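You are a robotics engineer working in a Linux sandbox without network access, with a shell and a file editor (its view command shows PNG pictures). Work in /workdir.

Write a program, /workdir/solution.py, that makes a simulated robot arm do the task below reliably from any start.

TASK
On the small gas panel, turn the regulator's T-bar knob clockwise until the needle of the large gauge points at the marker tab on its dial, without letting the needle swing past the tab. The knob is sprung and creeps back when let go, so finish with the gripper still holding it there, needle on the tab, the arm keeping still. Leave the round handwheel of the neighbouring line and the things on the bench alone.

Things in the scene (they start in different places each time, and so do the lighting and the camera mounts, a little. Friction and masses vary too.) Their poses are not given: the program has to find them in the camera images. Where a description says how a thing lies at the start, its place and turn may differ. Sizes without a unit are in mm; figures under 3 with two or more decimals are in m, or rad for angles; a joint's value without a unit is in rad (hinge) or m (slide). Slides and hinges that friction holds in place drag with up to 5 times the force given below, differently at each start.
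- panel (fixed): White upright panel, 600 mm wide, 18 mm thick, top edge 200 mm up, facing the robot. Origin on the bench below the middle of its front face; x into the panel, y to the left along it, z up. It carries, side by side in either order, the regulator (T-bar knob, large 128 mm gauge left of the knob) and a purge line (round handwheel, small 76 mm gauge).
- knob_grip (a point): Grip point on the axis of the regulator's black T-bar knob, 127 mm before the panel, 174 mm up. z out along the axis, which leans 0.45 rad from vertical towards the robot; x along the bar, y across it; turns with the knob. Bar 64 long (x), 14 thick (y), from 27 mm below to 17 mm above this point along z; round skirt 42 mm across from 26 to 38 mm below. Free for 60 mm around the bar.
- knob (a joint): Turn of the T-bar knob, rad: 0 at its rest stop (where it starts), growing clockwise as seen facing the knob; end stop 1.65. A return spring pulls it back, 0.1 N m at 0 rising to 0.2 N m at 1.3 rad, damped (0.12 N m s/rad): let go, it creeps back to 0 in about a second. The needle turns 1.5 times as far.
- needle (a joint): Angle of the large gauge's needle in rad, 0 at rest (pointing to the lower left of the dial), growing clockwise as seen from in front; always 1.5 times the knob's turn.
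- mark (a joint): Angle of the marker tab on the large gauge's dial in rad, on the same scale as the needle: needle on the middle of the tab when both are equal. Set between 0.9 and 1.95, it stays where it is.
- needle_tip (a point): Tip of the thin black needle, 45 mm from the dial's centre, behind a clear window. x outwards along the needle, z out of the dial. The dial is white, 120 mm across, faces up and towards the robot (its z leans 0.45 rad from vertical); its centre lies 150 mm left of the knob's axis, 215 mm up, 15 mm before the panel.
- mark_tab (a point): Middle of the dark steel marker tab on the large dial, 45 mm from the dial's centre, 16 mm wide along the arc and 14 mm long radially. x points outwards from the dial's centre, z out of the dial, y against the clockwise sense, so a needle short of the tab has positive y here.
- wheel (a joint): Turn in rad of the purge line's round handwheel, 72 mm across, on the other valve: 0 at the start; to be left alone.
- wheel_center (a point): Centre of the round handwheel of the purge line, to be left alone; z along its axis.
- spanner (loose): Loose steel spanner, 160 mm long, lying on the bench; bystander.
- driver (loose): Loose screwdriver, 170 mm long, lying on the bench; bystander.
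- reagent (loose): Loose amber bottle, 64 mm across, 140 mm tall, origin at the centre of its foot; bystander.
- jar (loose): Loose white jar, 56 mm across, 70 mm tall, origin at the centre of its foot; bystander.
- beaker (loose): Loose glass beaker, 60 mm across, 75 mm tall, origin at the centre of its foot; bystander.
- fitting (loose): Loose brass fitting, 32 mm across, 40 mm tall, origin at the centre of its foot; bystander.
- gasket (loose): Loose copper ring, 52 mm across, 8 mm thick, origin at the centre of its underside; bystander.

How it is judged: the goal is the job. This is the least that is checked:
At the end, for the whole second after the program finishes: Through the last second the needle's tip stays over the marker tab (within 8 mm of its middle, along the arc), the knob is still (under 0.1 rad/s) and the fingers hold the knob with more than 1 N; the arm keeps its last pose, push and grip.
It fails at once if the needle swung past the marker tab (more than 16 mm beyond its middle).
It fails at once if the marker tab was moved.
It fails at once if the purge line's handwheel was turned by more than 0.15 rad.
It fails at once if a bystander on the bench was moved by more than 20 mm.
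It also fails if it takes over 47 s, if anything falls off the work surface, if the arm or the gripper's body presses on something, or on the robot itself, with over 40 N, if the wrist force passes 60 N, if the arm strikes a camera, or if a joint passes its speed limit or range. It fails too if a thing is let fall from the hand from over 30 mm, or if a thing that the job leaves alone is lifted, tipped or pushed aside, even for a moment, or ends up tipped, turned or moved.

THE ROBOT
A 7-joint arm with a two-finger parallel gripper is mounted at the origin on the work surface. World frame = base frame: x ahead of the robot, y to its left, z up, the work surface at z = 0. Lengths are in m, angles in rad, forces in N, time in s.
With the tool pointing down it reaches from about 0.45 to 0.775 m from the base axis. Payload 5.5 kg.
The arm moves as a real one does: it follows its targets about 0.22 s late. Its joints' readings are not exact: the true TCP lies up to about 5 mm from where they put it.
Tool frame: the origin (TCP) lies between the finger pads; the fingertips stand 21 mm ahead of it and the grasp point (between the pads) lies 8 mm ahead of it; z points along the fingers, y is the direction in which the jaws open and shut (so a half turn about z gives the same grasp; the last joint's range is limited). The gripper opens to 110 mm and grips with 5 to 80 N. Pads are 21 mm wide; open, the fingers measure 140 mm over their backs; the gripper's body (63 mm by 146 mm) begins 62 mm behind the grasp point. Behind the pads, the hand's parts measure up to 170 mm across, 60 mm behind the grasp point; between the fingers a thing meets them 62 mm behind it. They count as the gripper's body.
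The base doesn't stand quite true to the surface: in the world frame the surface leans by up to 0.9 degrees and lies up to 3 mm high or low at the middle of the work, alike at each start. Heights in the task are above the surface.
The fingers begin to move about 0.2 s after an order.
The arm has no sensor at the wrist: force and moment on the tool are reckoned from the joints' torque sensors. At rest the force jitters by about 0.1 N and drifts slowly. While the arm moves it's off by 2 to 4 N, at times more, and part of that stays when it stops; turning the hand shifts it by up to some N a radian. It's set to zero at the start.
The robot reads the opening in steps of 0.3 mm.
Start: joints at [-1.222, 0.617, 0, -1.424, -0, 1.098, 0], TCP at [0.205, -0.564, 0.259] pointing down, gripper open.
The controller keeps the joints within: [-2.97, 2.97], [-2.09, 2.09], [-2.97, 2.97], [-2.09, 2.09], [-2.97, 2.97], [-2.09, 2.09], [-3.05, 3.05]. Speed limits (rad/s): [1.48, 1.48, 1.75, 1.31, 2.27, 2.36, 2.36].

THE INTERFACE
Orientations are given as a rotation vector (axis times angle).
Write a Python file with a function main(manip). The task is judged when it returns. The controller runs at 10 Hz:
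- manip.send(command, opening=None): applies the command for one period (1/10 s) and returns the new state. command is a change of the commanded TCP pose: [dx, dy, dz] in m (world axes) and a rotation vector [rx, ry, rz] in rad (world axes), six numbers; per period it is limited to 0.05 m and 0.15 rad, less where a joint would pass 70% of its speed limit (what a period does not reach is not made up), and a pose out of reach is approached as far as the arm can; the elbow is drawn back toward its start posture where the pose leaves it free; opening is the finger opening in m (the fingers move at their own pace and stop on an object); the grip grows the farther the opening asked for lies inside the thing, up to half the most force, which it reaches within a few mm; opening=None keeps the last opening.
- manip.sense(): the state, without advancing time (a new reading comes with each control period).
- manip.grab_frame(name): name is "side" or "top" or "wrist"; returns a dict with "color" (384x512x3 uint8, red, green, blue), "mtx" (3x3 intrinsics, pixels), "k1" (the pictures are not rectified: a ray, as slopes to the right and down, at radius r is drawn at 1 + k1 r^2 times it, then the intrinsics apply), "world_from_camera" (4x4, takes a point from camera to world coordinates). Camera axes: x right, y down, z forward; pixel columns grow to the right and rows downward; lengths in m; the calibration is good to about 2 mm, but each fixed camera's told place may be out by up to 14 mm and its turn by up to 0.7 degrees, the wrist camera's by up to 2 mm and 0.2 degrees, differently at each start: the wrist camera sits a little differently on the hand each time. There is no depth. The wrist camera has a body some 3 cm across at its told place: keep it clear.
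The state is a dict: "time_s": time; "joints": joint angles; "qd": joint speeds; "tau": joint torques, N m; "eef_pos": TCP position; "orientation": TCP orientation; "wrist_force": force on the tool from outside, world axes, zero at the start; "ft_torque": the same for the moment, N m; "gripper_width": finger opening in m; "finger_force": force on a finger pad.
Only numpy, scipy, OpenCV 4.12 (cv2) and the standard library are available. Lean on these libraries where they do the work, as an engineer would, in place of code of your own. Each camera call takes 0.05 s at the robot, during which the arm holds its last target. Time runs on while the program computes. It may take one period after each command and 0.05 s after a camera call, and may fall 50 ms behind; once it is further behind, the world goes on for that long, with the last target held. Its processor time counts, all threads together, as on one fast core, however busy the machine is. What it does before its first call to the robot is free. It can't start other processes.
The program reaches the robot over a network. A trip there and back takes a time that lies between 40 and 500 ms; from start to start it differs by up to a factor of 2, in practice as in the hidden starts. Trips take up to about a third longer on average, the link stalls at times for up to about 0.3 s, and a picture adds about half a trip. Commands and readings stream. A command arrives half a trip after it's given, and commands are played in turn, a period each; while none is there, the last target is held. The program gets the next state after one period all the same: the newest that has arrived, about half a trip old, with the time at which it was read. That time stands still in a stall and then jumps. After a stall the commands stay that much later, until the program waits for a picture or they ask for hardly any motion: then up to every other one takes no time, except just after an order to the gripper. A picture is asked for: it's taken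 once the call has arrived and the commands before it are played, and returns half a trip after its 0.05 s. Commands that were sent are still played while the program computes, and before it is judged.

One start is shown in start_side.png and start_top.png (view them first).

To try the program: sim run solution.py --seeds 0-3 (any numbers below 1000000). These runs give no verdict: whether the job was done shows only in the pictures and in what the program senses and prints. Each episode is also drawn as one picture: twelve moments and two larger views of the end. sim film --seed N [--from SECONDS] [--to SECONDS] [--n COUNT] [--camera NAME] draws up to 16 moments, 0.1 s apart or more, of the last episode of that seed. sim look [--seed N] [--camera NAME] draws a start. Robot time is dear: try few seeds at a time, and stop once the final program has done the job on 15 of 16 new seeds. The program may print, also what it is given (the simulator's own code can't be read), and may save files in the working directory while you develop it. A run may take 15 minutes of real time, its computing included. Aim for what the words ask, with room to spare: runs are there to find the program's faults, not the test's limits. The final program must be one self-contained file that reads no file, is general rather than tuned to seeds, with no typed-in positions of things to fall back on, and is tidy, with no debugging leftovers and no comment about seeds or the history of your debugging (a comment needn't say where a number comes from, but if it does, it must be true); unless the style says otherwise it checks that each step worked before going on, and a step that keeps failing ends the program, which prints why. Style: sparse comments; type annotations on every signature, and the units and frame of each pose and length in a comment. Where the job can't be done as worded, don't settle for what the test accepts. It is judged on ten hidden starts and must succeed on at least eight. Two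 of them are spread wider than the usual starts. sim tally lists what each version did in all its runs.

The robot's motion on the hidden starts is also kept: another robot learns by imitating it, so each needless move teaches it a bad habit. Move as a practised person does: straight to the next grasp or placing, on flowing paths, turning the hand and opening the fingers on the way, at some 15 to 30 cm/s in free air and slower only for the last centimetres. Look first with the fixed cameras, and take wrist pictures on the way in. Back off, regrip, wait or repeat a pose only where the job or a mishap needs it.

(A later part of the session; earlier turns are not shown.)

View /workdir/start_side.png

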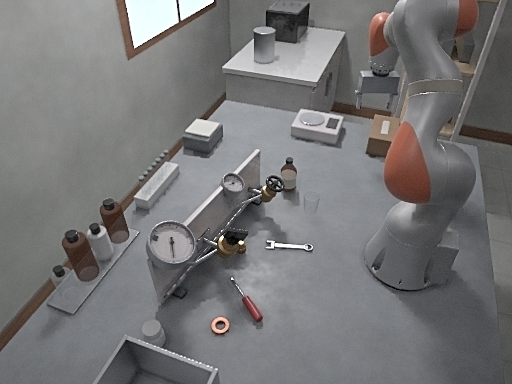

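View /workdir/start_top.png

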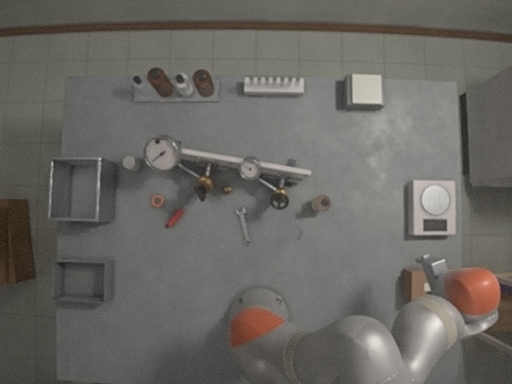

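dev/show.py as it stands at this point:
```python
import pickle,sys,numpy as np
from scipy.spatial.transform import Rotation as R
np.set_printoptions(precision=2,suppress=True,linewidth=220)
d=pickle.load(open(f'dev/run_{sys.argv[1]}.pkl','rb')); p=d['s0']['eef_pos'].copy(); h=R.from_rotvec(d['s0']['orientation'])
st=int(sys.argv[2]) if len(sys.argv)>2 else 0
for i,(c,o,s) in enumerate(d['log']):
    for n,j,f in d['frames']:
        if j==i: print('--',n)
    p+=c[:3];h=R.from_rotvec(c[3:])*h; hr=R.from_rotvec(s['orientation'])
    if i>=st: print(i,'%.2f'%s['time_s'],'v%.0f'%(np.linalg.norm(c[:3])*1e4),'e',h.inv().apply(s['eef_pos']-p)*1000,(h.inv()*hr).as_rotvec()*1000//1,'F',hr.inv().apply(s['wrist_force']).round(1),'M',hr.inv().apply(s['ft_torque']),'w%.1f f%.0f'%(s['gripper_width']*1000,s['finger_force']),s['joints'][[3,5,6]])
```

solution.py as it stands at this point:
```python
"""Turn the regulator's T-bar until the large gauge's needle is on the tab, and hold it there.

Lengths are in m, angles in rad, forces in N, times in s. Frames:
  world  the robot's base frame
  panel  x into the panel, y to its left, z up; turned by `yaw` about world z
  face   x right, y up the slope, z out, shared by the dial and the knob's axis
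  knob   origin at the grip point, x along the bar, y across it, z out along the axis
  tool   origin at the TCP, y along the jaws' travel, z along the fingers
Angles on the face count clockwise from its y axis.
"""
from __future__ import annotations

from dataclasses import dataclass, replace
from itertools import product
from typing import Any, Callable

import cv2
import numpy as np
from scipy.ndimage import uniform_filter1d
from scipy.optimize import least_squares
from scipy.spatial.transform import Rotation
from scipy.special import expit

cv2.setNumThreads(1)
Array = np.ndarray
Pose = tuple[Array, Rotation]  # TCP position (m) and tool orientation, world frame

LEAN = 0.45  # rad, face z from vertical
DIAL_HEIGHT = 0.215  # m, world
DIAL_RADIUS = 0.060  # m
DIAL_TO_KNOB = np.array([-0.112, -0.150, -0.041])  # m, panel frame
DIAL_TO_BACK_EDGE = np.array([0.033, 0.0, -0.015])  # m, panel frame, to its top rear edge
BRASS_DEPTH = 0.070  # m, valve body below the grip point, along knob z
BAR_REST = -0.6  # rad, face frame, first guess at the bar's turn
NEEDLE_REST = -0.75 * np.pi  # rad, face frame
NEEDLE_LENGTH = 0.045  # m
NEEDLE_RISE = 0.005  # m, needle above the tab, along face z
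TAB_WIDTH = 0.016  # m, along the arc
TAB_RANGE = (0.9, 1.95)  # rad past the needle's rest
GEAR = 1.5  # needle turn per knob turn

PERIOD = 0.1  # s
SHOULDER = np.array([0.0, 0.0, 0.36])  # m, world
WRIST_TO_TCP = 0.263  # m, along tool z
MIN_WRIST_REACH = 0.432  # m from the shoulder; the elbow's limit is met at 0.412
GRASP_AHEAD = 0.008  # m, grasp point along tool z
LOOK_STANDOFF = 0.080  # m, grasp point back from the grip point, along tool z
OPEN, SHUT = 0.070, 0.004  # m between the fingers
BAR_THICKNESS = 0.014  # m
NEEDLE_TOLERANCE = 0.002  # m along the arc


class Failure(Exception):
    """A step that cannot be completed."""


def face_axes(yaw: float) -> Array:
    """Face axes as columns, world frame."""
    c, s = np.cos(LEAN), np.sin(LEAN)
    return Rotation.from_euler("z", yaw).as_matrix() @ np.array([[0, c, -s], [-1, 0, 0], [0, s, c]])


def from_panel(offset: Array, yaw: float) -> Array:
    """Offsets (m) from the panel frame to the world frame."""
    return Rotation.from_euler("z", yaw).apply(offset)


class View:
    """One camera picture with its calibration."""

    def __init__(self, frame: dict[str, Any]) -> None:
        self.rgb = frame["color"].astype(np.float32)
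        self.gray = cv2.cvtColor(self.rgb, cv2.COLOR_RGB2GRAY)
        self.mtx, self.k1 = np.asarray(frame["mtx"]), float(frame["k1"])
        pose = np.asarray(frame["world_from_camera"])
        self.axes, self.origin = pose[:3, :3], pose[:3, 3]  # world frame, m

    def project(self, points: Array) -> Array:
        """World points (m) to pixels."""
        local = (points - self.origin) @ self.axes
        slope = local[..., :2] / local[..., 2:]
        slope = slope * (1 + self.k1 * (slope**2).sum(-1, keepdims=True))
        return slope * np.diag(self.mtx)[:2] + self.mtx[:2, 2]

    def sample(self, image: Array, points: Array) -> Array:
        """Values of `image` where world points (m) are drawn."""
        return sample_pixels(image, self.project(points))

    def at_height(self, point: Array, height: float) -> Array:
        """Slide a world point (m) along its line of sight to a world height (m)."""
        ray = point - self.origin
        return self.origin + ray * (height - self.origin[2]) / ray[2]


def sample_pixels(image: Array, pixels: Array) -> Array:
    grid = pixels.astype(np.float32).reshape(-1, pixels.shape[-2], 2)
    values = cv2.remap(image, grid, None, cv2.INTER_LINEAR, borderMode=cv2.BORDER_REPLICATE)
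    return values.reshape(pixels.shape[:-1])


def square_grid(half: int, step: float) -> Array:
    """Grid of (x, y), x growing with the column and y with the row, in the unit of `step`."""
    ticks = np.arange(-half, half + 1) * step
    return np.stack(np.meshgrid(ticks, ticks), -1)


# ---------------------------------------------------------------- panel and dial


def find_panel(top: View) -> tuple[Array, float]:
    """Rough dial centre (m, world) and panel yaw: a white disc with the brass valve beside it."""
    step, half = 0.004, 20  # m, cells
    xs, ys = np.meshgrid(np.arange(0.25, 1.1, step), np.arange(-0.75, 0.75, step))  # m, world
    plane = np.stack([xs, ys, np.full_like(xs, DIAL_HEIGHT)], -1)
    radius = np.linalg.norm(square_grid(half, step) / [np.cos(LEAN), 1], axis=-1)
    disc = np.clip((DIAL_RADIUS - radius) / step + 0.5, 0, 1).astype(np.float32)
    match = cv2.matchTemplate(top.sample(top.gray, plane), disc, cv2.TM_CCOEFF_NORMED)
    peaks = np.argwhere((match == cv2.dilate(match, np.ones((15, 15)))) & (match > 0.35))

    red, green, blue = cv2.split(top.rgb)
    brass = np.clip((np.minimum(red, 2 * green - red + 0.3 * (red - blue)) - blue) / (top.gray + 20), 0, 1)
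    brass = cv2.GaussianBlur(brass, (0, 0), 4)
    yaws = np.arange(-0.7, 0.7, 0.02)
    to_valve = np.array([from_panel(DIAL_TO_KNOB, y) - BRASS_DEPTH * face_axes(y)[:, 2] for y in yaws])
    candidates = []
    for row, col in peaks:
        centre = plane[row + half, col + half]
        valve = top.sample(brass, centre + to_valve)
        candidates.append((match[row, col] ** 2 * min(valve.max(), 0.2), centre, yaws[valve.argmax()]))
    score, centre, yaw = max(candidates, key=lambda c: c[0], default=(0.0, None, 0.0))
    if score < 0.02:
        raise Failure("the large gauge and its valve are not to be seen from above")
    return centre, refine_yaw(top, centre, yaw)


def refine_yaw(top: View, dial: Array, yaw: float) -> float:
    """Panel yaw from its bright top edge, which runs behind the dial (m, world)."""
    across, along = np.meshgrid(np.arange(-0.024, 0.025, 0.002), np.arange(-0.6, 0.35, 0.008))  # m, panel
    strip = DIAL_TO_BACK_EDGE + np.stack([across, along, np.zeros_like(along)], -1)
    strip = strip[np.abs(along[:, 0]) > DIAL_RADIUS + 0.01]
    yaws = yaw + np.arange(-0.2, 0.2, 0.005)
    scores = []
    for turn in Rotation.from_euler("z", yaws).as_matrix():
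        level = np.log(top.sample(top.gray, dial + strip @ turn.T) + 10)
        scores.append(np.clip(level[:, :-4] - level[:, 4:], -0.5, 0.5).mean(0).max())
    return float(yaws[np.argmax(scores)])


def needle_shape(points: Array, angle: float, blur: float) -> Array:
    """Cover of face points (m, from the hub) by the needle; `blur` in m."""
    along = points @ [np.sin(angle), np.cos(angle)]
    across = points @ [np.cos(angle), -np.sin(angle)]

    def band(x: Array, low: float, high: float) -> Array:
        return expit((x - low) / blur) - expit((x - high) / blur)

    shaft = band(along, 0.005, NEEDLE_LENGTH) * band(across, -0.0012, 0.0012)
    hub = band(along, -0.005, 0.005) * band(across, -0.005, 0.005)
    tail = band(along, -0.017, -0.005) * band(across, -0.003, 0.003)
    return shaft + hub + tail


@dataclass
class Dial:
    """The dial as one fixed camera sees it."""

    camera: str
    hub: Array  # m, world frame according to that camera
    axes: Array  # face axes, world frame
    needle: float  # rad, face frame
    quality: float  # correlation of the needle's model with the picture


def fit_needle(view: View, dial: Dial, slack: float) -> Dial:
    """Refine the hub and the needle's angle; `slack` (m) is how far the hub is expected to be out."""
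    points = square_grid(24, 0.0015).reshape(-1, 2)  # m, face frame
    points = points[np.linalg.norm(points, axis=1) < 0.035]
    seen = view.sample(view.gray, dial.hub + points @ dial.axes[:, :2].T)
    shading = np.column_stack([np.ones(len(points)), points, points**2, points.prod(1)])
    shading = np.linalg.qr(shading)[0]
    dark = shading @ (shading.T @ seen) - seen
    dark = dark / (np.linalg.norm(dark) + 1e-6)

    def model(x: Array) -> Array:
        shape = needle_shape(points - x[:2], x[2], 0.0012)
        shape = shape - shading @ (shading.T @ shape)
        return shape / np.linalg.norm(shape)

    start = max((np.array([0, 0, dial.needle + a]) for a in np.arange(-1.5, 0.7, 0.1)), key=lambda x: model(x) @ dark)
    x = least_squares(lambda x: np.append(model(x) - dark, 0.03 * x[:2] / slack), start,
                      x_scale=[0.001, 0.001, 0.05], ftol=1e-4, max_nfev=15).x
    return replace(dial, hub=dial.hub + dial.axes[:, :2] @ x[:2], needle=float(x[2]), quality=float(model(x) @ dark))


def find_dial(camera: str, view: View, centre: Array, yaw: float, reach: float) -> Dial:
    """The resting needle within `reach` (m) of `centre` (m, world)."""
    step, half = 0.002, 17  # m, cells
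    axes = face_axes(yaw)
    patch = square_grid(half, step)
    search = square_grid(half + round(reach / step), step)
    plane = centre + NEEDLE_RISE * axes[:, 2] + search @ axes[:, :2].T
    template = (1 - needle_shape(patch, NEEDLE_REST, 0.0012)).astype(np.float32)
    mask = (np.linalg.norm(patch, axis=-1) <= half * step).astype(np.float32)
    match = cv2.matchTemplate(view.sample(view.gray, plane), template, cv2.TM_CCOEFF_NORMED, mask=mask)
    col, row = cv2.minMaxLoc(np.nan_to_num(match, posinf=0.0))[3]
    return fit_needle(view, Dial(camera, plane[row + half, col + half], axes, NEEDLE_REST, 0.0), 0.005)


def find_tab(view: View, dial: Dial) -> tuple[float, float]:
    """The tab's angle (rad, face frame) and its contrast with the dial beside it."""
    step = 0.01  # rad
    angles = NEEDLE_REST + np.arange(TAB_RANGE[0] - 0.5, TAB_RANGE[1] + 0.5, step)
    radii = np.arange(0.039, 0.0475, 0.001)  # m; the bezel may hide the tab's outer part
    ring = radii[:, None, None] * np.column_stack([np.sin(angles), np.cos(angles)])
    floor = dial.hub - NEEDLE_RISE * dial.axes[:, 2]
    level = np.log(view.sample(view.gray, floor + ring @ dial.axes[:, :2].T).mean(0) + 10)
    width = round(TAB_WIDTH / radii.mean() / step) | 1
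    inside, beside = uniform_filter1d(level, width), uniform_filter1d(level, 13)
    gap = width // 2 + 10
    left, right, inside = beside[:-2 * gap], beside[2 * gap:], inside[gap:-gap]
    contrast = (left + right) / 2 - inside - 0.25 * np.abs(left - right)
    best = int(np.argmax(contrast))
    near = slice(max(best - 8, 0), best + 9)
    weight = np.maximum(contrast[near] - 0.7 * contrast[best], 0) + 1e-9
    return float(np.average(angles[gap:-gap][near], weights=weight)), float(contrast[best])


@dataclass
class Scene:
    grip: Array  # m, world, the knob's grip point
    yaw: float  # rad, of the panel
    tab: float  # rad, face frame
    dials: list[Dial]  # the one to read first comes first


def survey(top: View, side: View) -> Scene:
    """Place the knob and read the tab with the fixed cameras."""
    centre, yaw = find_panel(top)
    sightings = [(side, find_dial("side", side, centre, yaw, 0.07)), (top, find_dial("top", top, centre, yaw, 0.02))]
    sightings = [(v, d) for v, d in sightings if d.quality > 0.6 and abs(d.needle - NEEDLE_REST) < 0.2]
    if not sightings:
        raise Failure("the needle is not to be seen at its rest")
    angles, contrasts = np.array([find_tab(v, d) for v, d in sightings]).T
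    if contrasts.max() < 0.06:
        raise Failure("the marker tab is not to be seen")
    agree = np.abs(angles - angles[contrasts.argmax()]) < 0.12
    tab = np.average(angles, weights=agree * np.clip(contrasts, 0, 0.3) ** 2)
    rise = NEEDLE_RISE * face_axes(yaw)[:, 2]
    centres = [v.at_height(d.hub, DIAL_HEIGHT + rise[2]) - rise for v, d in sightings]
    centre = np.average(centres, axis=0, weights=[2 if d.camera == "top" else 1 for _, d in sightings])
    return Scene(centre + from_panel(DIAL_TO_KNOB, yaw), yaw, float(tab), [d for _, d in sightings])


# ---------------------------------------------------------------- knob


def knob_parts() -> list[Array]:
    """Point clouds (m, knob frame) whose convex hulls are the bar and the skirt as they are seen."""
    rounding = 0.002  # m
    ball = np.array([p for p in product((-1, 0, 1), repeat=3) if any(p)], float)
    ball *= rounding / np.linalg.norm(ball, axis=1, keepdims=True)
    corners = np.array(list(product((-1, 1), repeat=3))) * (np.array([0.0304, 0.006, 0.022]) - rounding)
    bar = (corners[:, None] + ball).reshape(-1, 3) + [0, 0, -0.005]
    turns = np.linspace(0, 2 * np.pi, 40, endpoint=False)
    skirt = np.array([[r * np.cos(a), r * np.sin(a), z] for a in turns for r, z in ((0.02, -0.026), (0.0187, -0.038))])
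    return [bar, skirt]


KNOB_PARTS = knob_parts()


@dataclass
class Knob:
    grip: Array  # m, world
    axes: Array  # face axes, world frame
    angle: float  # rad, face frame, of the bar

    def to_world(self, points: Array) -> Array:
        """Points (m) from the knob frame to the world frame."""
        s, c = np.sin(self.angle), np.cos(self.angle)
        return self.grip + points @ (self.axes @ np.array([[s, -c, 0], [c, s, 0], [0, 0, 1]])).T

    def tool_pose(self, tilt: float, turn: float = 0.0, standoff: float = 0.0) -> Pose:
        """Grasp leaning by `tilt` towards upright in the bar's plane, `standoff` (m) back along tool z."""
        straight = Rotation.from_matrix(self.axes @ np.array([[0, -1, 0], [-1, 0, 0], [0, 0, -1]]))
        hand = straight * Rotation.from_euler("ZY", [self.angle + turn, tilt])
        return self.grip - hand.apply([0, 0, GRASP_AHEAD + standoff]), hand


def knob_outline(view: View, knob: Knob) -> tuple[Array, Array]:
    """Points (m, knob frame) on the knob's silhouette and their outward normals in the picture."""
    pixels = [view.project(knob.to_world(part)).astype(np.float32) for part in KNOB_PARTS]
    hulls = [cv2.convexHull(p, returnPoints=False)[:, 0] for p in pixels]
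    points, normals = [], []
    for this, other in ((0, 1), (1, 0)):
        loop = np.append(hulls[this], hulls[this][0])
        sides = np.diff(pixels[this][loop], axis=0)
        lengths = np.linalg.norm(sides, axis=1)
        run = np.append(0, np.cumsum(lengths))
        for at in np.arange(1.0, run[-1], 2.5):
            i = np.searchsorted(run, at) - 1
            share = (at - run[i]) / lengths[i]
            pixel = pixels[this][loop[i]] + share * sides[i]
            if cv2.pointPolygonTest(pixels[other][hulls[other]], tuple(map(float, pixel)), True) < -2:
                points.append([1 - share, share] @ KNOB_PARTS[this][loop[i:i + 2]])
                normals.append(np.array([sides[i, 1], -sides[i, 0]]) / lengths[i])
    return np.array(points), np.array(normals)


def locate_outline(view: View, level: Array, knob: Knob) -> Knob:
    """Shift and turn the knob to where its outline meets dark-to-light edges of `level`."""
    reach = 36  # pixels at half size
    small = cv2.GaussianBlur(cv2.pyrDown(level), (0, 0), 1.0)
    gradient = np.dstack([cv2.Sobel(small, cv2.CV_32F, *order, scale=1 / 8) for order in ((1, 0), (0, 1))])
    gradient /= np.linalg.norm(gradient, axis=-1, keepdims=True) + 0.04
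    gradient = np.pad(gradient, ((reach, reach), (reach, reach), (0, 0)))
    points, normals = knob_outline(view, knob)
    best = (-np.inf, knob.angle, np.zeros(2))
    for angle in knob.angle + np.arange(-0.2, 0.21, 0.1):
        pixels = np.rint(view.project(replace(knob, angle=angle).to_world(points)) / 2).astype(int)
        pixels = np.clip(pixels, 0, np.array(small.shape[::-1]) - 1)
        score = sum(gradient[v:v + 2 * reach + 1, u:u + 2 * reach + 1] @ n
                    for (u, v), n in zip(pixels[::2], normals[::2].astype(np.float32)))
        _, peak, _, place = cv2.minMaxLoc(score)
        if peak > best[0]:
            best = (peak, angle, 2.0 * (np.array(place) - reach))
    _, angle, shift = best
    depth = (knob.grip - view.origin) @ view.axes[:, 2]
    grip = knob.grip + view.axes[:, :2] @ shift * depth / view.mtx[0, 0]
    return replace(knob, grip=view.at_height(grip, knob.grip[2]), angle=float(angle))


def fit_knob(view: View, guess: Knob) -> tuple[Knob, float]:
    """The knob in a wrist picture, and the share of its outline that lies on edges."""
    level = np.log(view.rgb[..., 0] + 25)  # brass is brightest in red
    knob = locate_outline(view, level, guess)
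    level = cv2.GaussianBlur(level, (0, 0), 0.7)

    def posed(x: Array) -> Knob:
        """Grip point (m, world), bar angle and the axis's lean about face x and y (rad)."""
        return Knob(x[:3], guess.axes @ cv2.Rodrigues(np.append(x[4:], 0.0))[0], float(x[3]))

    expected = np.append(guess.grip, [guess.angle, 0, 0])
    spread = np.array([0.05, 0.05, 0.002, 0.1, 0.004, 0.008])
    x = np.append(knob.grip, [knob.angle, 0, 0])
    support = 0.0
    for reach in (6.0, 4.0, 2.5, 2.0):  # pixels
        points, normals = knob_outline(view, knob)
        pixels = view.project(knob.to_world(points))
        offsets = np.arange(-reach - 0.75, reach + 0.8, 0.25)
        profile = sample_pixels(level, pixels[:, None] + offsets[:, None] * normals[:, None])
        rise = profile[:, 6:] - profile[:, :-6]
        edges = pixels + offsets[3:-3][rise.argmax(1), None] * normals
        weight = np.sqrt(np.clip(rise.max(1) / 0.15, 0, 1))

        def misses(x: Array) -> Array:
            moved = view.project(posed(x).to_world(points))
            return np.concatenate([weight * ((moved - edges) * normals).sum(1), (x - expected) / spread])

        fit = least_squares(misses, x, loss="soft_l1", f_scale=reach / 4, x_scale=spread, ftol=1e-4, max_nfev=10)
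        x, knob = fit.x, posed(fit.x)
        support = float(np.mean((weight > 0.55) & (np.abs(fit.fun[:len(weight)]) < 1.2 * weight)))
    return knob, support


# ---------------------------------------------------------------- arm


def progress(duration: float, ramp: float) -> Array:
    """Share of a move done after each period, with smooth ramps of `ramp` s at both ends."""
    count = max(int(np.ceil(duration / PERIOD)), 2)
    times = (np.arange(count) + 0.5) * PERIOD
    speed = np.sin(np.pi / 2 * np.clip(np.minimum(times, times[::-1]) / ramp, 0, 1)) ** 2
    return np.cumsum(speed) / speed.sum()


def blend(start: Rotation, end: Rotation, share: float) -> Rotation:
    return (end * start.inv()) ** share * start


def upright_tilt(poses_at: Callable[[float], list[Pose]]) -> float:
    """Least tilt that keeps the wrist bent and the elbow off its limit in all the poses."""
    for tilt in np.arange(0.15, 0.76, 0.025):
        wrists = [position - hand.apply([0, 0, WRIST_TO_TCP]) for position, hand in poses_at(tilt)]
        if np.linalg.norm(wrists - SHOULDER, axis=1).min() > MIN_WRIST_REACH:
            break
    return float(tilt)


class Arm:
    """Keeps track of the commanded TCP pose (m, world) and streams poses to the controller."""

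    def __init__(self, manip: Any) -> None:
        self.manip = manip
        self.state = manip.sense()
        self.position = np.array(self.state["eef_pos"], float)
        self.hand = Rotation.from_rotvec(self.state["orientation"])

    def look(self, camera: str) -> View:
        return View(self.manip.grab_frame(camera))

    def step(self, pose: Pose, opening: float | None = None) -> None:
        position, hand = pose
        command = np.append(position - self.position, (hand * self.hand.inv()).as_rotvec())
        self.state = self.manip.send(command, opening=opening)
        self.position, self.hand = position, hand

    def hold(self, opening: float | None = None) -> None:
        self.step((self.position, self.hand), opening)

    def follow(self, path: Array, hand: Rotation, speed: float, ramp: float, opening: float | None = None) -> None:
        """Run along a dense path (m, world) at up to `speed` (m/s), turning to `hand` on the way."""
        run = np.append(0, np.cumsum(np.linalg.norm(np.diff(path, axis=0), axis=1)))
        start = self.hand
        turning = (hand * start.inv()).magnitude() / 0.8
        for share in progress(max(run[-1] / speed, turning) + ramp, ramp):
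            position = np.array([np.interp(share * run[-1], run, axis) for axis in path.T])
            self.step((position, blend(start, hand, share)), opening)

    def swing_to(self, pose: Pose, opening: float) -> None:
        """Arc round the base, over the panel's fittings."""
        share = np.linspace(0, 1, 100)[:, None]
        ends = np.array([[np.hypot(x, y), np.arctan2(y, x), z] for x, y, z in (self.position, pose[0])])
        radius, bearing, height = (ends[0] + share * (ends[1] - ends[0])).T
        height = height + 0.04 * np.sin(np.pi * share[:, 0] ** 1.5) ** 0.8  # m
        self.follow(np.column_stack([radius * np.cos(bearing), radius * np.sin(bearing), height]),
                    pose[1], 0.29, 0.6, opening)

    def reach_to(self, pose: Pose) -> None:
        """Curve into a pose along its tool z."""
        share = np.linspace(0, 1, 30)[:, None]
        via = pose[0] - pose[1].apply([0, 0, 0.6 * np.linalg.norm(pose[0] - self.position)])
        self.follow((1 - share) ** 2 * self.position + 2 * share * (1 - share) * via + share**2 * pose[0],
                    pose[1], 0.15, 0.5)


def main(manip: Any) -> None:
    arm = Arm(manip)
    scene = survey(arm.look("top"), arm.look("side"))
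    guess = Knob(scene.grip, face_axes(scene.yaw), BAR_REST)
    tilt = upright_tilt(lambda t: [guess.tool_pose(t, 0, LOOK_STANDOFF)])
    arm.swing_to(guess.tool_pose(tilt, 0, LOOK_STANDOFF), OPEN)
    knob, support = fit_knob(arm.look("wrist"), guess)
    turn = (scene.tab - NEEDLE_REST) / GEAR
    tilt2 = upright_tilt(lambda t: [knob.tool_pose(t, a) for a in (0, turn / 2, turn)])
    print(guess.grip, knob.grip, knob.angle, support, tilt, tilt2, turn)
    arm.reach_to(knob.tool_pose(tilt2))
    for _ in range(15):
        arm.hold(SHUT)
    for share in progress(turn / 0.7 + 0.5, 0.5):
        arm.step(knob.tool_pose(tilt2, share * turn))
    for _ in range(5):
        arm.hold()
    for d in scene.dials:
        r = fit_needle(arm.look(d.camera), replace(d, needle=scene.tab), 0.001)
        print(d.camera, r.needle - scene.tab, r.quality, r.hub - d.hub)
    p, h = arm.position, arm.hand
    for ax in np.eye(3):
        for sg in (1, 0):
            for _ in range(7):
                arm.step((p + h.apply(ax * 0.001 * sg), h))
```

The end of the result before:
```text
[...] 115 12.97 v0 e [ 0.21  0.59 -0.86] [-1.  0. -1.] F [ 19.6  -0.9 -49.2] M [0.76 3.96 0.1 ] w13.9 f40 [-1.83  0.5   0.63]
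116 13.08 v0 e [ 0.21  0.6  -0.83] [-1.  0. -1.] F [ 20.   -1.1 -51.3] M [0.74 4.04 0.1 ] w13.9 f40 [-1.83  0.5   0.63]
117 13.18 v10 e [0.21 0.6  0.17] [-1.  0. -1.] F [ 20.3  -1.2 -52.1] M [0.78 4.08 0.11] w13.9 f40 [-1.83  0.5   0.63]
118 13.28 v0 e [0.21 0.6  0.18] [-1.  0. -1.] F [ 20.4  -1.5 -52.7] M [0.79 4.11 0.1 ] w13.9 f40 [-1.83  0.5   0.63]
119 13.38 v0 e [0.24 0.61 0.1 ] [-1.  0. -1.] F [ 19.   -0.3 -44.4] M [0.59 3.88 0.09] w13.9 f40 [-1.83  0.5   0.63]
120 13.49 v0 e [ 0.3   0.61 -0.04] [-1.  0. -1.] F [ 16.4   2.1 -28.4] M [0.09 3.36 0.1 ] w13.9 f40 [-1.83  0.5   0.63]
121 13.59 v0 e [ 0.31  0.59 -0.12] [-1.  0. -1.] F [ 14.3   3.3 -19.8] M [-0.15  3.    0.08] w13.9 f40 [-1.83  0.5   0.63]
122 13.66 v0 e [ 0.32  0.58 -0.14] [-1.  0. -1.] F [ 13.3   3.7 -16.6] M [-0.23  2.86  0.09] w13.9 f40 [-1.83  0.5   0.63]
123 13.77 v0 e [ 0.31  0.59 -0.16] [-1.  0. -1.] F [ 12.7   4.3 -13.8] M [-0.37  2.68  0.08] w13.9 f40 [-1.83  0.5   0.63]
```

```bash
cd /workdir; cat > dev/t6.py <<'E'
import pickle,sys; sys.path.insert(0,'.'); sys.path.insert(0,'dev')
from solution import *
np.set_printoptions(precision=3,suppress=True,linewidth=200)
# tab truth from wrist close-ups
for k in range(2):
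    d=pickle.load(open(f'dev/look_{k}.pkl','rb')); sc=survey(View(d['top']),View(d['side']))
    kn,_=fit_knob(View(d['w'][1]),Knob(sc.grip,face_axes(sc.yaw),BAR_REST)); c=kn.grip-from_panel(DIAL_TO_KNOB,sc.yaw)
    for f in d['w'][2:]:
        v=View(f); v.gray=cv2.GaussianBlur(v.gray,(0,0),1.5); x=find_dial('w',v,c,sc.yaw,.02); print(k,x.needle-NEEDLE_REST,x.quality,(x.hub-c)@x.axes*1000,np.array(find_tab(v,x))-[NEEDLE_REST,0])
def dist(kn,t,a,s=0):
    p,h=kn.tool_pose(t,a,s); return np.linalg.norm(p-h.apply([0,0,WRIST_TO_TCP])-SHOULDER)
for y in (-.25,-.1,.05,.2):
  for yaw in (-.22,0,.22):
    row=[]
    for x in (.41,.43,.45,.47,.5):
        kn=Knob(np.array([x,y,.172]),face_axes(yaw),-.6)
        t=upright_tilt(lambda t:[kn.tool_pose(t,a) for a in (0,.65,1.3)]); t2=upright_tilt(lambda t:[kn.tool_pose(t,0,.08)])
        row.append('%.2f/%.2f d%.3f'%(t,t2,min(dist(kn,min(t,.6),a) for a in (0,.65,1.3))))
    print(y,yaw,row)
E
python3 dev/t6.py
```

View /workdir/pics/film_11_0.png

```text
0 -0.037494623927081694 0.911337283296497 [-1.218 -2.787  5.   ] [0.829 0.734]
0 -0.05216192915957407 0.9057597468807126 [-0.938 -2.653  5.   ] [0.841 0.991]
1 -0.02974887692954553 0.8715457895653049 [3.394 2.673 5.   ] [1.815 0.1  ]
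1 -0.01643827086338323 0.880891213723682 [2.969 0.446 5.   ] [1.817 0.575]
-0.25 -0.22 ['0.37/0.35 d0.437', '0.27/0.27 d0.436', '0.17/0.20 d0.435', '0.15/0.15 d0.448', '0.15/0.15 d0.474']
-0.25 0 ['0.42/0.37 d0.435', '0.27/0.30 d0.432', '0.15/0.20 d0.434', '0.15/0.15 d0.451', '0.15/0.15 d0.477']
-0.25 0.22 ['0.50/0.45 d0.433', '0.27/0.27 d0.432', '0.15/0.15 d0.442', '0.15/0.15 d0.459', '0.15/0.15 d0.484']
-0.1 -0.22 ['0.55/0.45 d0.436', '0.47/0.40 d0.436', '0.40/0.32 d0.436', '0.32/0.27 d0.437', '0.20/0.17 d0.437']
-0.1 0 ['0.60/0.52 d0.432', '0.52/0.45 d0.436', '0.42/0.37 d0.434', '0.32/0.32 d0.432', '0.20/0.20 d0.436']
-0.1 0.22 ['0.72/0.62 d0.413', '0.60/0.52 d0.433', '0.50/0.45 d0.434', '0.37/0.35 d0.433', '0.20/0.22 d0.434']
0.05 -0.22 ['0.75/0.40 d0.404', '0.65/0.35 d0.424', '0.55/0.27 d0.434', '0.45/0.22 d0.435', '0.27/0.15 d0.435']
0.05 0 ['0.65/0.45 d0.426', '0.55/0.40 d0.434', '0.47/0.32 d0.437', '0.37/0.27 d0.435', '0.22/0.20 d0.433']
0.05 0.22 ['0.60/0.50 d0.435', '0.52/0.45 d0.437', '0.42/0.40 d0.432', '0.35/0.32 d0.434', '0.22/0.22 d0.436']
0.2 -0.22 ['0.75/0.20 d0.414', '0.60/0.15 d0.434', '0.42/0.15 d0.433', '0.20/0.15 d0.433', '0.15/0.15 d0.456']
0.2 0 ['0.60/0.25 d0.435', '0.47/0.20 d0.433', '0.35/0.15 d0.433', '0.22/0.15 d0.434', '0.15/0.15 d0.452']
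0.2 0.22 ['0.50/0.30 d0.436', '0.40/0.25 d0.435', '0.30/0.20 d0.434', '0.20/0.15 d0.433', '0.15/0.15 d0.452']
```

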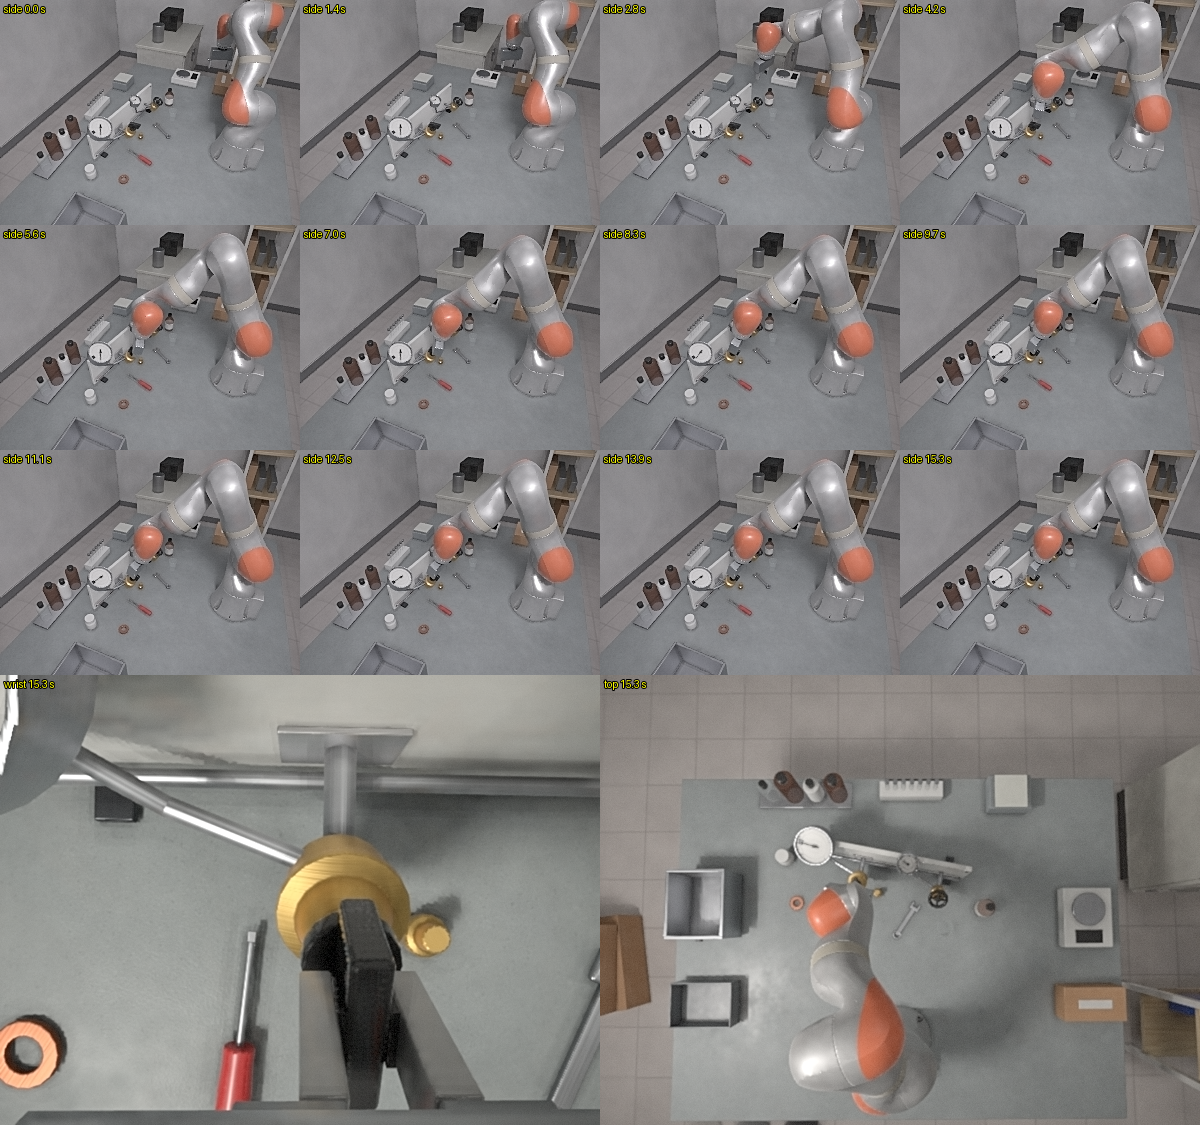

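```bash
cd /workdir; python3 - <<'E'
s=open('solution.py').read()
s=s.replace("spread = np.array([0.05, 0.05, 0.002, 0.1, 0.004, 0.008])","spread = np.array([0.05, 0.05, 0.002, 0.01, 0.004, 0.008])  # each costs as much as a miss of one pixel")
s=s.replace("MIN_WRIST_REACH = 0.432  # m from the shoulder; the elbow's limit is met at 0.412\n","FOLDED_REACH = 0.412  # m, shoulder to wrist with the elbow at its limit\n")
s=s.replace("OPEN, SHUT = 0.070, 0.004  # m between the fingers\n","OPEN, SHUT = 0.070, 0.006  # m between the fingers\n")
s=s.replace("NEEDLE_TOLERANCE = 0.002  # m along the arc","NEEDLE_TOLERANCE = 0.0025  # m along the arc\nATTEMPTS = 3")
a=s.index("def upright_tilt");b=s.index("class Arm:")
s=s[:a]+'''def choose_tilt(knob: Knob, turn: float) -> float:
    """Least tilt (rad) that keeps the wrist bent and the elbow off its limit up to the end of `turn`."""
    reach = 0.0  # m
    for tilt in np.arange(0.15, 0.71, 0.025):
        poses = [knob.tool_pose(tilt, 0, LOOK_STANDOFF), knob.tool_pose(tilt), knob.tool_pose(tilt, turn)]
        reach = min(np.linalg.norm(tcp - hand.apply([0, 0, WRIST_TO_TCP]) - SHOULDER) for tcp, hand in poses)
        if reach > FOLDED_REACH + 0.02:
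            break
    if reach < FOLDED_REACH:
        raise Failure("the knob is too near the base for the elbow")
    return float(tilt)


'''+s[b:]
s=s.replace("from typing import Any, Callable","from typing import Any")
a=s.index("    def hold(self");
s=s[:a]+'''    def hold(self, opening: float | None = None) -> None:
        self.step((self.position, self.hand), opening)

    def follow(self, path: Array, hand: Rotation, speed: float, ramp: float, push_limit: float = np.inf) -> bool:
        """Run open-handed along a dense path (m, world) at up to `speed` (m/s), turning to `hand`.

        Stops and returns False if the force on the tool changes by more than `push_limit` (N).
        """
        run = np.append(0, np.cumsum(np.linalg.norm(np.diff(path, axis=0), axis=1)))  # m
        start, force = self.hand, np.array(self.state["wrist_force"])
        turning = (hand * start.inv()).magnitude() / 0.8  # s
        for share in progress(max(run[-1] / speed, turning) + ramp, ramp):
            position = np.array([np.interp(share * run[-1], run, axis) for axis in path.T])
            self.step((position, blend(start, hand, share)), OPEN)
            if np.linalg.norm(self.state["wrist_force"] - force) > push_limit:
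                return False
        return True

    def swing_to(self, pose: Pose) -> None:
        """Arc round the base, over the panel's fittings."""
        share = np.linspace(0, 1, 100)
        ends = np.array([[np.hypot(x, y), np.arctan2(y, x), z] for x, y, z in (self.position, pose[0])])
        radius, bearing, height = (ends[0] + share[:, None] * (ends[1] - ends[0])).T  # m, rad, m, world
        height = height + 0.04 * np.sin(np.pi * share**1.5)
        self.follow(np.column_stack([radius * np.cos(bearing), radius * np.sin(bearing), height]), pose[1], 0.29, 0.6)

    def reach_to(self, pose: Pose) -> bool:
        """Curve into a pose along its tool z; False if the hand meets something."""
        share = np.linspace(0, 1, 30)[:, None]
        via = pose[0] - pose[1].apply([0, 0, 0.6 * np.linalg.norm(pose[0] - self.position)])  # m, world
        path = (1 - share) ** 2 * self.position + 2 * share * (1 - share) * via + share**2 * pose[0]
        return self.follow(path, pose[1], 0.16, 0.5, push_limit=15.0)

    def line_to(self, pose: Pose) -> None:
        self.follow(np.linspace(self.position, pose[0], 2), pose[1], 0.16, 0.3)


class Grasp:
    """The hand on the knob.

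    The arm is stiff, so a millimetre's error in the knob's place makes tens of newtons. While the
    fingers touch, the grip point is therefore drawn towards where the knob holds the hand.
    """

    def __init__(self, arm: Arm, knob: Knob, tilt: float) -> None:
        self.arm, self.knob, self.tilt = arm, knob, tilt
        self.turned = 0.0  # rad, clockwise

    def holding(self) -> bool:
        state = self.arm.state
        return abs(state["gripper_width"] - BAR_THICKNESS) < 0.003 and state["finger_force"] > 15

    def comply(self, opening: float | None = None) -> float:
        """One period at the present turn; returns how far (m) the knob deflects the hand."""
        state = self.arm.state
        held_at = state["eef_pos"] + Rotation.from_rotvec(state["orientation"]).apply([0, 0, GRASP_AHEAD])  # m, world
        deflection = held_at - self.knob.grip
        if state["finger_force"] > 1:
            self.knob = replace(self.knob, grip=self.knob.grip + 0.4 * deflection)
        self.arm.step(self.knob.tool_pose(self.tilt, self.turned), opening)
        return float(np.linalg.norm(deflection))

    def close(self) -> bool:
        """Close, slowing down towards the bar so that the arm has settled when the pads touch."""
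        for gap in (0.030, 0.016, 0.008, 0.003, 0.0, -0.002, -0.004):  # m
            self.comply(BAR_THICKNESS + gap)
        for _ in range(15):
            if self.comply(SHUT) < 0.0007 and self.holding():
                return True
        return False

    def turn_by(self, angle: float) -> None:
        """Turn clockwise (rad) about the knob's axis and let the arm come to rest."""
        start = self.turned
        for share in progress(abs(angle) / 0.8 + 0.5, 0.5):
            self.turned = start + share * angle
            if self.comply() > 0.004:
                raise Failure("the knob does not turn about the axis that was seen")
            if not self.holding():
                raise Failure("the bar slipped from the fingers")
        for _ in range(4):
            self.comply()


# ---------------------------------------------------------------- task


def grasp_knob(arm: Arm, guess: Knob, turn: float) -> Grasp:
    """Come in from the start, place the knob with the wrist camera and grip it, ready for `turn` (rad)."""
    tilt = choose_tilt(guess, turn)
    arm.swing_to(guess.tool_pose(tilt, 0, LOOK_STANDOFF))
    trouble = ""
    for attempt in range(ATTEMPTS):
        if attempt:
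            print(f"{trouble}; looking again")
            arm.line_to(guess.tool_pose(tilt, 0, LOOK_STANDOFF + 0.02 * attempt))
        knob, support = fit_knob(arm.look("wrist"), guess)
        if support < 0.55 or abs(knob.grip[2] - guess.grip[2]) > 0.012:
            trouble = "the wrist camera does not show the knob clearly"
            continue
        tilt = choose_tilt(knob, turn)
        grasp = Grasp(arm, knob, tilt)
        if not arm.reach_to(knob.tool_pose(tilt)):
            trouble = "the hand met something on its way to the bar"
        elif grasp.close():
            return grasp
        else:
            trouble = "the fingers did not close on the bar"
            for _ in range(4):
                arm.hold(OPEN)
    raise Failure(trouble)


def needle_shortfall(arm: Arm, scene: Scene) -> float:
    """How far (rad) the needle stands short of the tab."""
    for dial in scene.dials * 2:
        seen = fit_needle(arm.look(dial.camera), replace(dial, needle=scene.tab), 0.001)
        if seen.quality > 0.7:
            return scene.tab - seen.needle
    raise Failure("the needle cannot be read while the knob is held")


def set_needle(arm: Arm) -> float:
    """Do the job; returns the needle's last distance (m along the arc) short of the tab's middle."""
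    scene = survey(arm.look("top"), arm.look("side"))
    shortfall = scene.tab - NEEDLE_REST  # rad
    grasp = grasp_knob(arm, Knob(scene.grip, face_axes(scene.yaw), BAR_REST), shortfall / GEAR)
    for _ in range(ATTEMPTS + 1):
        grasp.turn_by(shortfall / GEAR)
        shortfall = needle_shortfall(arm, scene)
        if abs(shortfall) * NEEDLE_LENGTH < NEEDLE_TOLERANCE:
            return shortfall * NEEDLE_LENGTH
        if abs(shortfall) > 0.5:
            raise Failure("the needle does not follow the hand")
    raise Failure(f"the needle stays {shortfall * NEEDLE_LENGTH * 1000:.1f} mm short of the tab")


def main(manip: Any) -> None:
    try:
        shortfall = set_needle(Arm(manip))
    except Failure as failure:
        print(f"Stopped: {failure}.")
    else:
        print(f"Holding the knob, needle {abs(shortfall) * 1000:.1f} mm from the middle of the tab.")
'''
open('solution.py','w').write(s)
E
cat > dev/an.py <<'E'
import pickle,sys; sys.path.insert(0,'.')
from solution import *
np.set_printoptions(precision=3,suppress=True,linewidth=220)
rows=[]
for k in sys.argv[1:]:
    d=pickle.load(open(f'dev/run_{k}.pkl','rb')); F=d['frames']; V={n:View(f) for n,_,f in F[:2]}
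    sc=survey(V['top'],V['side']); g=Knob(sc.grip,face_axes(sc.yaw),BAR_REST); w=[f for n,_,f in F if n=='wrist'][-1]; v=View(w); kn,su=fit_knob(v,g)
    s=d['log'][-1][2]; h=Rotation.from_rotvec(s['orientation']); end=s['eef_pos']+h.apply([0,0,GRASP_AHEAD])
    last=[(n,f) for n,_,f in F if n!='wrist'][-1]; di=[x for x in sc.dials if x.camera==last[0]][0]; lv=View(last[1]); r=fit_needle(lv,replace(di,needle=sc.tab),.001)
    J=np.array([l[2]['joints'] for l in d['log']])
    print(k,[n for n,_,_ in F][2:],'grip',kn.grip,'yaw %.2f'%sc.yaw,'coarse',((kn.grip-g.grip)*1000).round(0),'ang %.3f sup %.2f tilt %.2f'%(kn.angle,su,choose_tilt(kn,(sc.tab-NEEDLE_REST)/GEAR)),'relax',(kn.tool_pose(0)[1].inv().apply(end-kn.grip)*1000).round(1),
      'tabs',np.array([find_tab(V[x.camera],x) for x in sc.dials]).ravel()-[NEEDLE_REST,0]*len(sc.dials),'err %.3f q%.2f'%(r.needle-sc.tab,r.quality),'q4 %.2f q6 %.2f f%.0f'%(J[:,3].min(),J[:,5].min(),s['finger_force']))
    im=cv2.resize(w['color'],None,fx=2,fy=2,interpolation=cv2.INTER_CUBIC)
    for p in v.project(kn.to_world(knob_outline(v,kn)[0])): cv2.circle(im,tuple(np.rint(p*2+.5).astype(int)),1,(255,0,0),-1)
    c=(v.project(kn.grip)*2).astype(int); im=np.pad(im,((200,200),(200,200),(0,0)))[c[1]+20:c[1]+360,c[0]+80:c[0]+320]
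    P=di.hub+square_grid(120,.0006)[::-1][:240,:240]@di.axes[:,:2].T
    rows.append(np.vstack([im,cv2.remap(lv.rgb,lv.project(P).astype(np.float32),None,cv2.INTER_CUBIC).clip(0,255).astype(np.uint8)]))
rows+=[rows[0]*0]*(-len(rows)%8 if len(rows)>8 else 0)
cv2.imwrite('dev/a.png',np.vstack([np.hstack(rows[i:i+8]) for i in range(0,len(rows),8)])[...,::-1])
E
cat solution.py dev/wrap.txt > dev/try.py; for s in 11 6 14; do sim run dev/try.py --seeds $s; done; python3 dev/show.py 1 40; python3 dev/an.py 1 2 3
```

View /workdir/dev/a.png

```text
seed 11: ran (10.63 s)
  peaks (forces smoothed over 0.04 s; joint_speed as a share of its limit): {'wrist_N': 10.4, 'joint_speed': 0.37}
  printed:
    Holding the knob, needle 1.4 mm from the middle of the tab.
    log 1
seed 11 drawn, picture: /workdir/pics/film_12_11.png
1 run
seed 6: ran (10.26 s)
  peaks (forces smoothed over 0.04 s; joint_speed as a share of its limit): {'wrist_N': 11.21, 'joint_speed': 0.26}
  printed:
    Holding the knob, needle 0.2 mm from the middle of the tab.
    log 2
seed 6 drawn, picture: /workdir/pics/film_13_6.png
1 run
seed 14: ran (9.11 s)
  peaks (forces smoothed over 0.04 s; joint_speed as a share of its limit): {'wrist_N': 7.21, 'joint_speed': 0.21}
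  printed:
    Holding the knob, needle 0.2 mm from the middle of the tab.
    log 3
seed 14 drawn, picture: /workdir/pics/film_14_14.png
1 run
-- top
-- side
-- wrist
40 5.21 v137 e [  0.4    0.05 -41.45] [ 2.  1. -2.] F [-1.8  0.2 -1.5] M [-0.34  0.29 -0.03] w70.1 f0 [-1.93  0.83  0.38]
41 5.32 v133 e [  0.26   0.09 -47.97] [ 2.  1. -2.] F [-1.6  0.6 -1.5] M [-0.34  0.28 -0.  ] w70.1 f0 [-1.93  0.82  0.38]
42 5.40 v108 e [  0.09   0.08 -51.14] [ 2.  1. -2.] F [-2.   0.5 -1.8] M [-0.32  0.29 -0.01] w70.1 f0 [-1.93  0.8   0.39]
43 5.50 v68 e [ -0.1    0.05 -46.71] [ 2.  1. -2.] F [-1.4  0.4 -1.1] M [-0.34  0.28 -0.  ] w70.1 f0 [-1.94  0.77  0.39]
44 5.61 v28 e [ -0.24  -0.01 -36.17] [ 2.  1. -2.] F [-1.2 -0.1 -0.9] M [-0.34  0.29 -0.02] w70.1 f0 [-1.94  0.74  0.4 ]
45 5.71 v3 e [ -0.25  -0.03 -24.63] [ 1.  0. -1.] F [-1.7 -0.  -0. ] M [-0.35  0.27 -0.01] w70.1 f0 [-1.95  0.71  0.41]
46 5.81 v0 e [ -0.18  -0.01 -14.76] [ 0.  0. -1.] F [-1.9 -0.5 -0. ] M [-0.33  0.29 -0.06] w70.1 f0 [-1.95  0.69  0.41]
47 5.90 v0 e [-0.1   0.   -8.32] [ 0.  0. -1.] F [-1.9 -1.  -0.2] M [-0.36  0.28 -0.09] w70.1 f0 [-1.95  0.67  0.41]
48 6.01 v0 e [-0.01  0.02 -3.81] [ 0.  0. -1.] F [-2.3 -0.7 -0.7] M [-0.34  0.32 -0.07] w70.1 f0 [-1.95  0.66  0.41]
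49 6.10 v0 e [ 0.01  0.02 -1.89] [ 0.  0. -1.] F [-1.7 -0.5 -0.9] M [-0.33  0.3  -0.07] w70.1 f0 [-1.95  0.66  0.41]
50 6.21 v0 e [ 0.01  0.02 -0.81] [ 0.  0. -1.] F [-1.9 -0.2 -1.4] M [-0.32  0.31 -0.05] w51.1 f0 [-1.95  0.65  0.41]
51 6.31 v0 e [ 0.01  0.01 -0.36] [ 0.  0. -1.] F [-1.7 -0.3 -1.3] M [-0.33  0.31 -0.04] w33.5 f0 [-1.95  0.65  0.41]
52 6.42 v0 e [ 0.   -0.   -0.15] [ 0.  0. -1.] F [-2.  -0.1 -1.4] M [-0.33  0.31 -0.05] w23.6 f0 [-1.95  0.65  0.41]
53 6.51 v0 e [-0.   -0.   -0.07] [ 0. -1. -1.] F [-1.8 -0.  -1.5] M [-0.33  0.31 -0.06] w17.9 f0 [-1.95  0.65  0.41]
54 6.58 v0 e [-0.01  0.11 -0.05] [-1. -1. -1.] F [-0.4  7.7 -2.3] M [-1.87  0.58 -0.06] w14.9 f4 [-1.95  0.65  0.41]
55 6.71 v0 e [-0.02  0.59 -0.04] [-1. -1. -1.] F [ 0.1  9.7 -3.1] M [-2.63  0.69  0.07] w13.9 f40 [-1.95  0.65  0.41]
56 6.79 v2 e [-0.01  0.37 -0.02] [-1. -1. -3.] F [ 0.6  9.9 -3.7] M [-2.7   0.71  0.07] w13.9 f40 [-1.95  0.65  0.41]
57 6.91 v1 e [-0.    0.25 -0.01] [  3.  -1. -18.] F [ 0.1  9.8 -3.7] M [-2.67  0.71  0.07] w13.9 f40 [-1.95  0.65  0.41]
58 7.01 v0 e [ 0.01  0.25 -0.01] [ 12.  -1. -54.] F [ 0.3  9.4 -3.4] M [-2.59  0.69  0.06] w13.9 f40 [-1.95  0.65  0.41]
59 7.09 v1 e [ 0.04  0.35 -0.  ] [  27.   -1. -110.] F [ 0.1  8.5 -3.4] M [-2.38  0.69  0.01] w13.9 f40 [-1.95  0.65  0.41]
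60 7.20 v1 e [0.08 0.39 0.02] [  43.   -1. -174.] F [-0.1  6.  -2.5] M [-1.75  0.65 -0.23] w13.9 f40 [-1.95  0.65  0.41]
61 7.31 v1 e [0.09 0.51 0.03] [  57.   -1. -227.] F [-0.7  4.1 -2.1] M [-1.32  0.6  -0.28] w13.9 f40 [-1.95  0.65  0.42]
62 7.41 v1 e [0.12 0.61 0.03] [  66.   -1. -264.] F [-0.9  2.9 -2.1] M [-1.12  0.54 -0.29] w13.9 f40 [-1.95  0.64  0.44]
63 7.46 v1 e [0.15 0.69 0.04] [  79.   -1. -312.] F [-1.1  2.5 -2.2] M [-1.05  0.49 -0.3 ] w13.9 f40 [-1.95  0.64  0.45]
64 7.59 v1 e [0.18 0.72 0.04] [  77.   -1. -307.] F [-2.   2.3 -2.1] M [-0.93  0.38 -0.31] w13.9 f40 [-1.95  0.63  0.49]
65 7.71 v1 e [0.19 0.72 0.05] [  76.   -1. -302.] F [-2.5  2.7 -2.3] M [-0.83  0.32 -0.29] w13.9 f40 [-1.96  0.61  0.52]
66 7.80 v1 e [0.19 0.73 0.05] [  78.   -1. -310.] F [-2.8  2.5 -1.4] M [-0.79  0.23 -0.32] w13.9 f40 [-1.96  0.6   0.55]
67 7.87 v1 e [0.2  0.77 0.05] [  84.   -1. -335.] F [-3.1  3.4 -0.6] M [-0.74  0.21 -0.27] w13.9 f40 [-1.96  0.59  0.57]
68 8.01 v1 e [0.19 0.74 0.04] [  76.   -1. -306.] F [-2.6  3.4 -0.9] M [-0.64  0.19 -0.25] w13.9 f40 [-1.97  0.57  0.62]
69 8.11 v1 e [0.25 0.68 0.07] [  76.   -1. -305.] F [-3.2  3.9 -0.7] M [-0.49  0.31 -0.24] w13.9 f40 [-1.97  0.56  0.65]
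70 8.21 v1 e [0.21 0.68 0.06] [  72.   -1. -290.] F [-3.3  3.6  0.6] M [-0.44  0.27 -0.25] w13.9 f40 [-1.98  0.54  0.68]
71 8.30 v1 e [0.18 0.63 0.05] [  65.   -1. -260.] F [-3.3  3.1  0.3] M [-0.35  0.27 -0.27] w13.9 f40 [-1.99  0.53  0.71]
72 8.37 v0 e [0.14 0.55 0.04] [  56.   -1. -227.] F [-3.   3.2  0.7] M [-0.29  0.25 -0.25] w13.9 f40 [-1.99  0.52  0.74]
73 8.51 v1 e [0.09 0.4  0.02] [  33.   -1. -134.] F [-2.2  4.2  2.7] M [-0.31  0.24 -0.2 ] w13.9 f40 [-2.    0.49  0.78]
74 8.60 v1 e [0.05 0.28 0.01] [ 20.  -1. -85.] F [-1.3  4.7  3.3] M [-0.35  0.32 -0.18] w13.9 f40 [-2.01  0.48  0.8 ]
75 8.71 v1 e [-0.03  0.24 -0.02] [ 10.  -1. -44.] F [-0.7  5.3  3.7] M [-0.44  0.3  -0.17] w13.9 f40 [-2.02  0.47  0.82]
76 8.78 v1 e [-0.01  0.16 -0.01] [  5.  -1. -26.] F [-0.3  5.5  3.8] M [-0.43  0.34 -0.15] w13.9 f40 [-2.02  0.46  0.83]
77 8.90 v0 e [-0.01  0.11 -0.01] [  2.  -1. -11.] F [-0.4  5.   3.9] M [-0.31  0.34 -0.12] w13.9 f40 [-2.02  0.46  0.84]
1 ['wrist', 'side'] grip [0.476 0.127 0.172] yaw -0.18 coarse [ 1.  0. -2.] ang -0.596 sup 0.95 tilt 0.25 relax [-0.2  1.5 -0.1] tabs [1.471 0.484 1.438 0.506] err -0.030 q0.89 q4 -2.02 q6 0.46 f40
2 ['wrist', 'side'] grip [ 0.491 -0.11   0.171] yaw -0.04 coarse [-2.  6. -3.] ang -0.592 sup 0.94 tilt 0.22 relax [ 0.3 -0.4 -0.1] tabs [1.842 1.159 1.794 0.165] err -0.005 q0.94 q4 -2.03 q6 0.43 f40
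3 ['wrist', 'side'] grip [ 0.546 -0.274  0.168] yaw 0.15 coarse [-3. -8. -6.] ang -0.601 sup 0.91 tilt 0.15 relax [ 0.2  0.2 -0. ] tabs [0.981 0.816 0.998 0.683] err -0.005 q0.91 q4 -1.76 q6 0.50 f40
```

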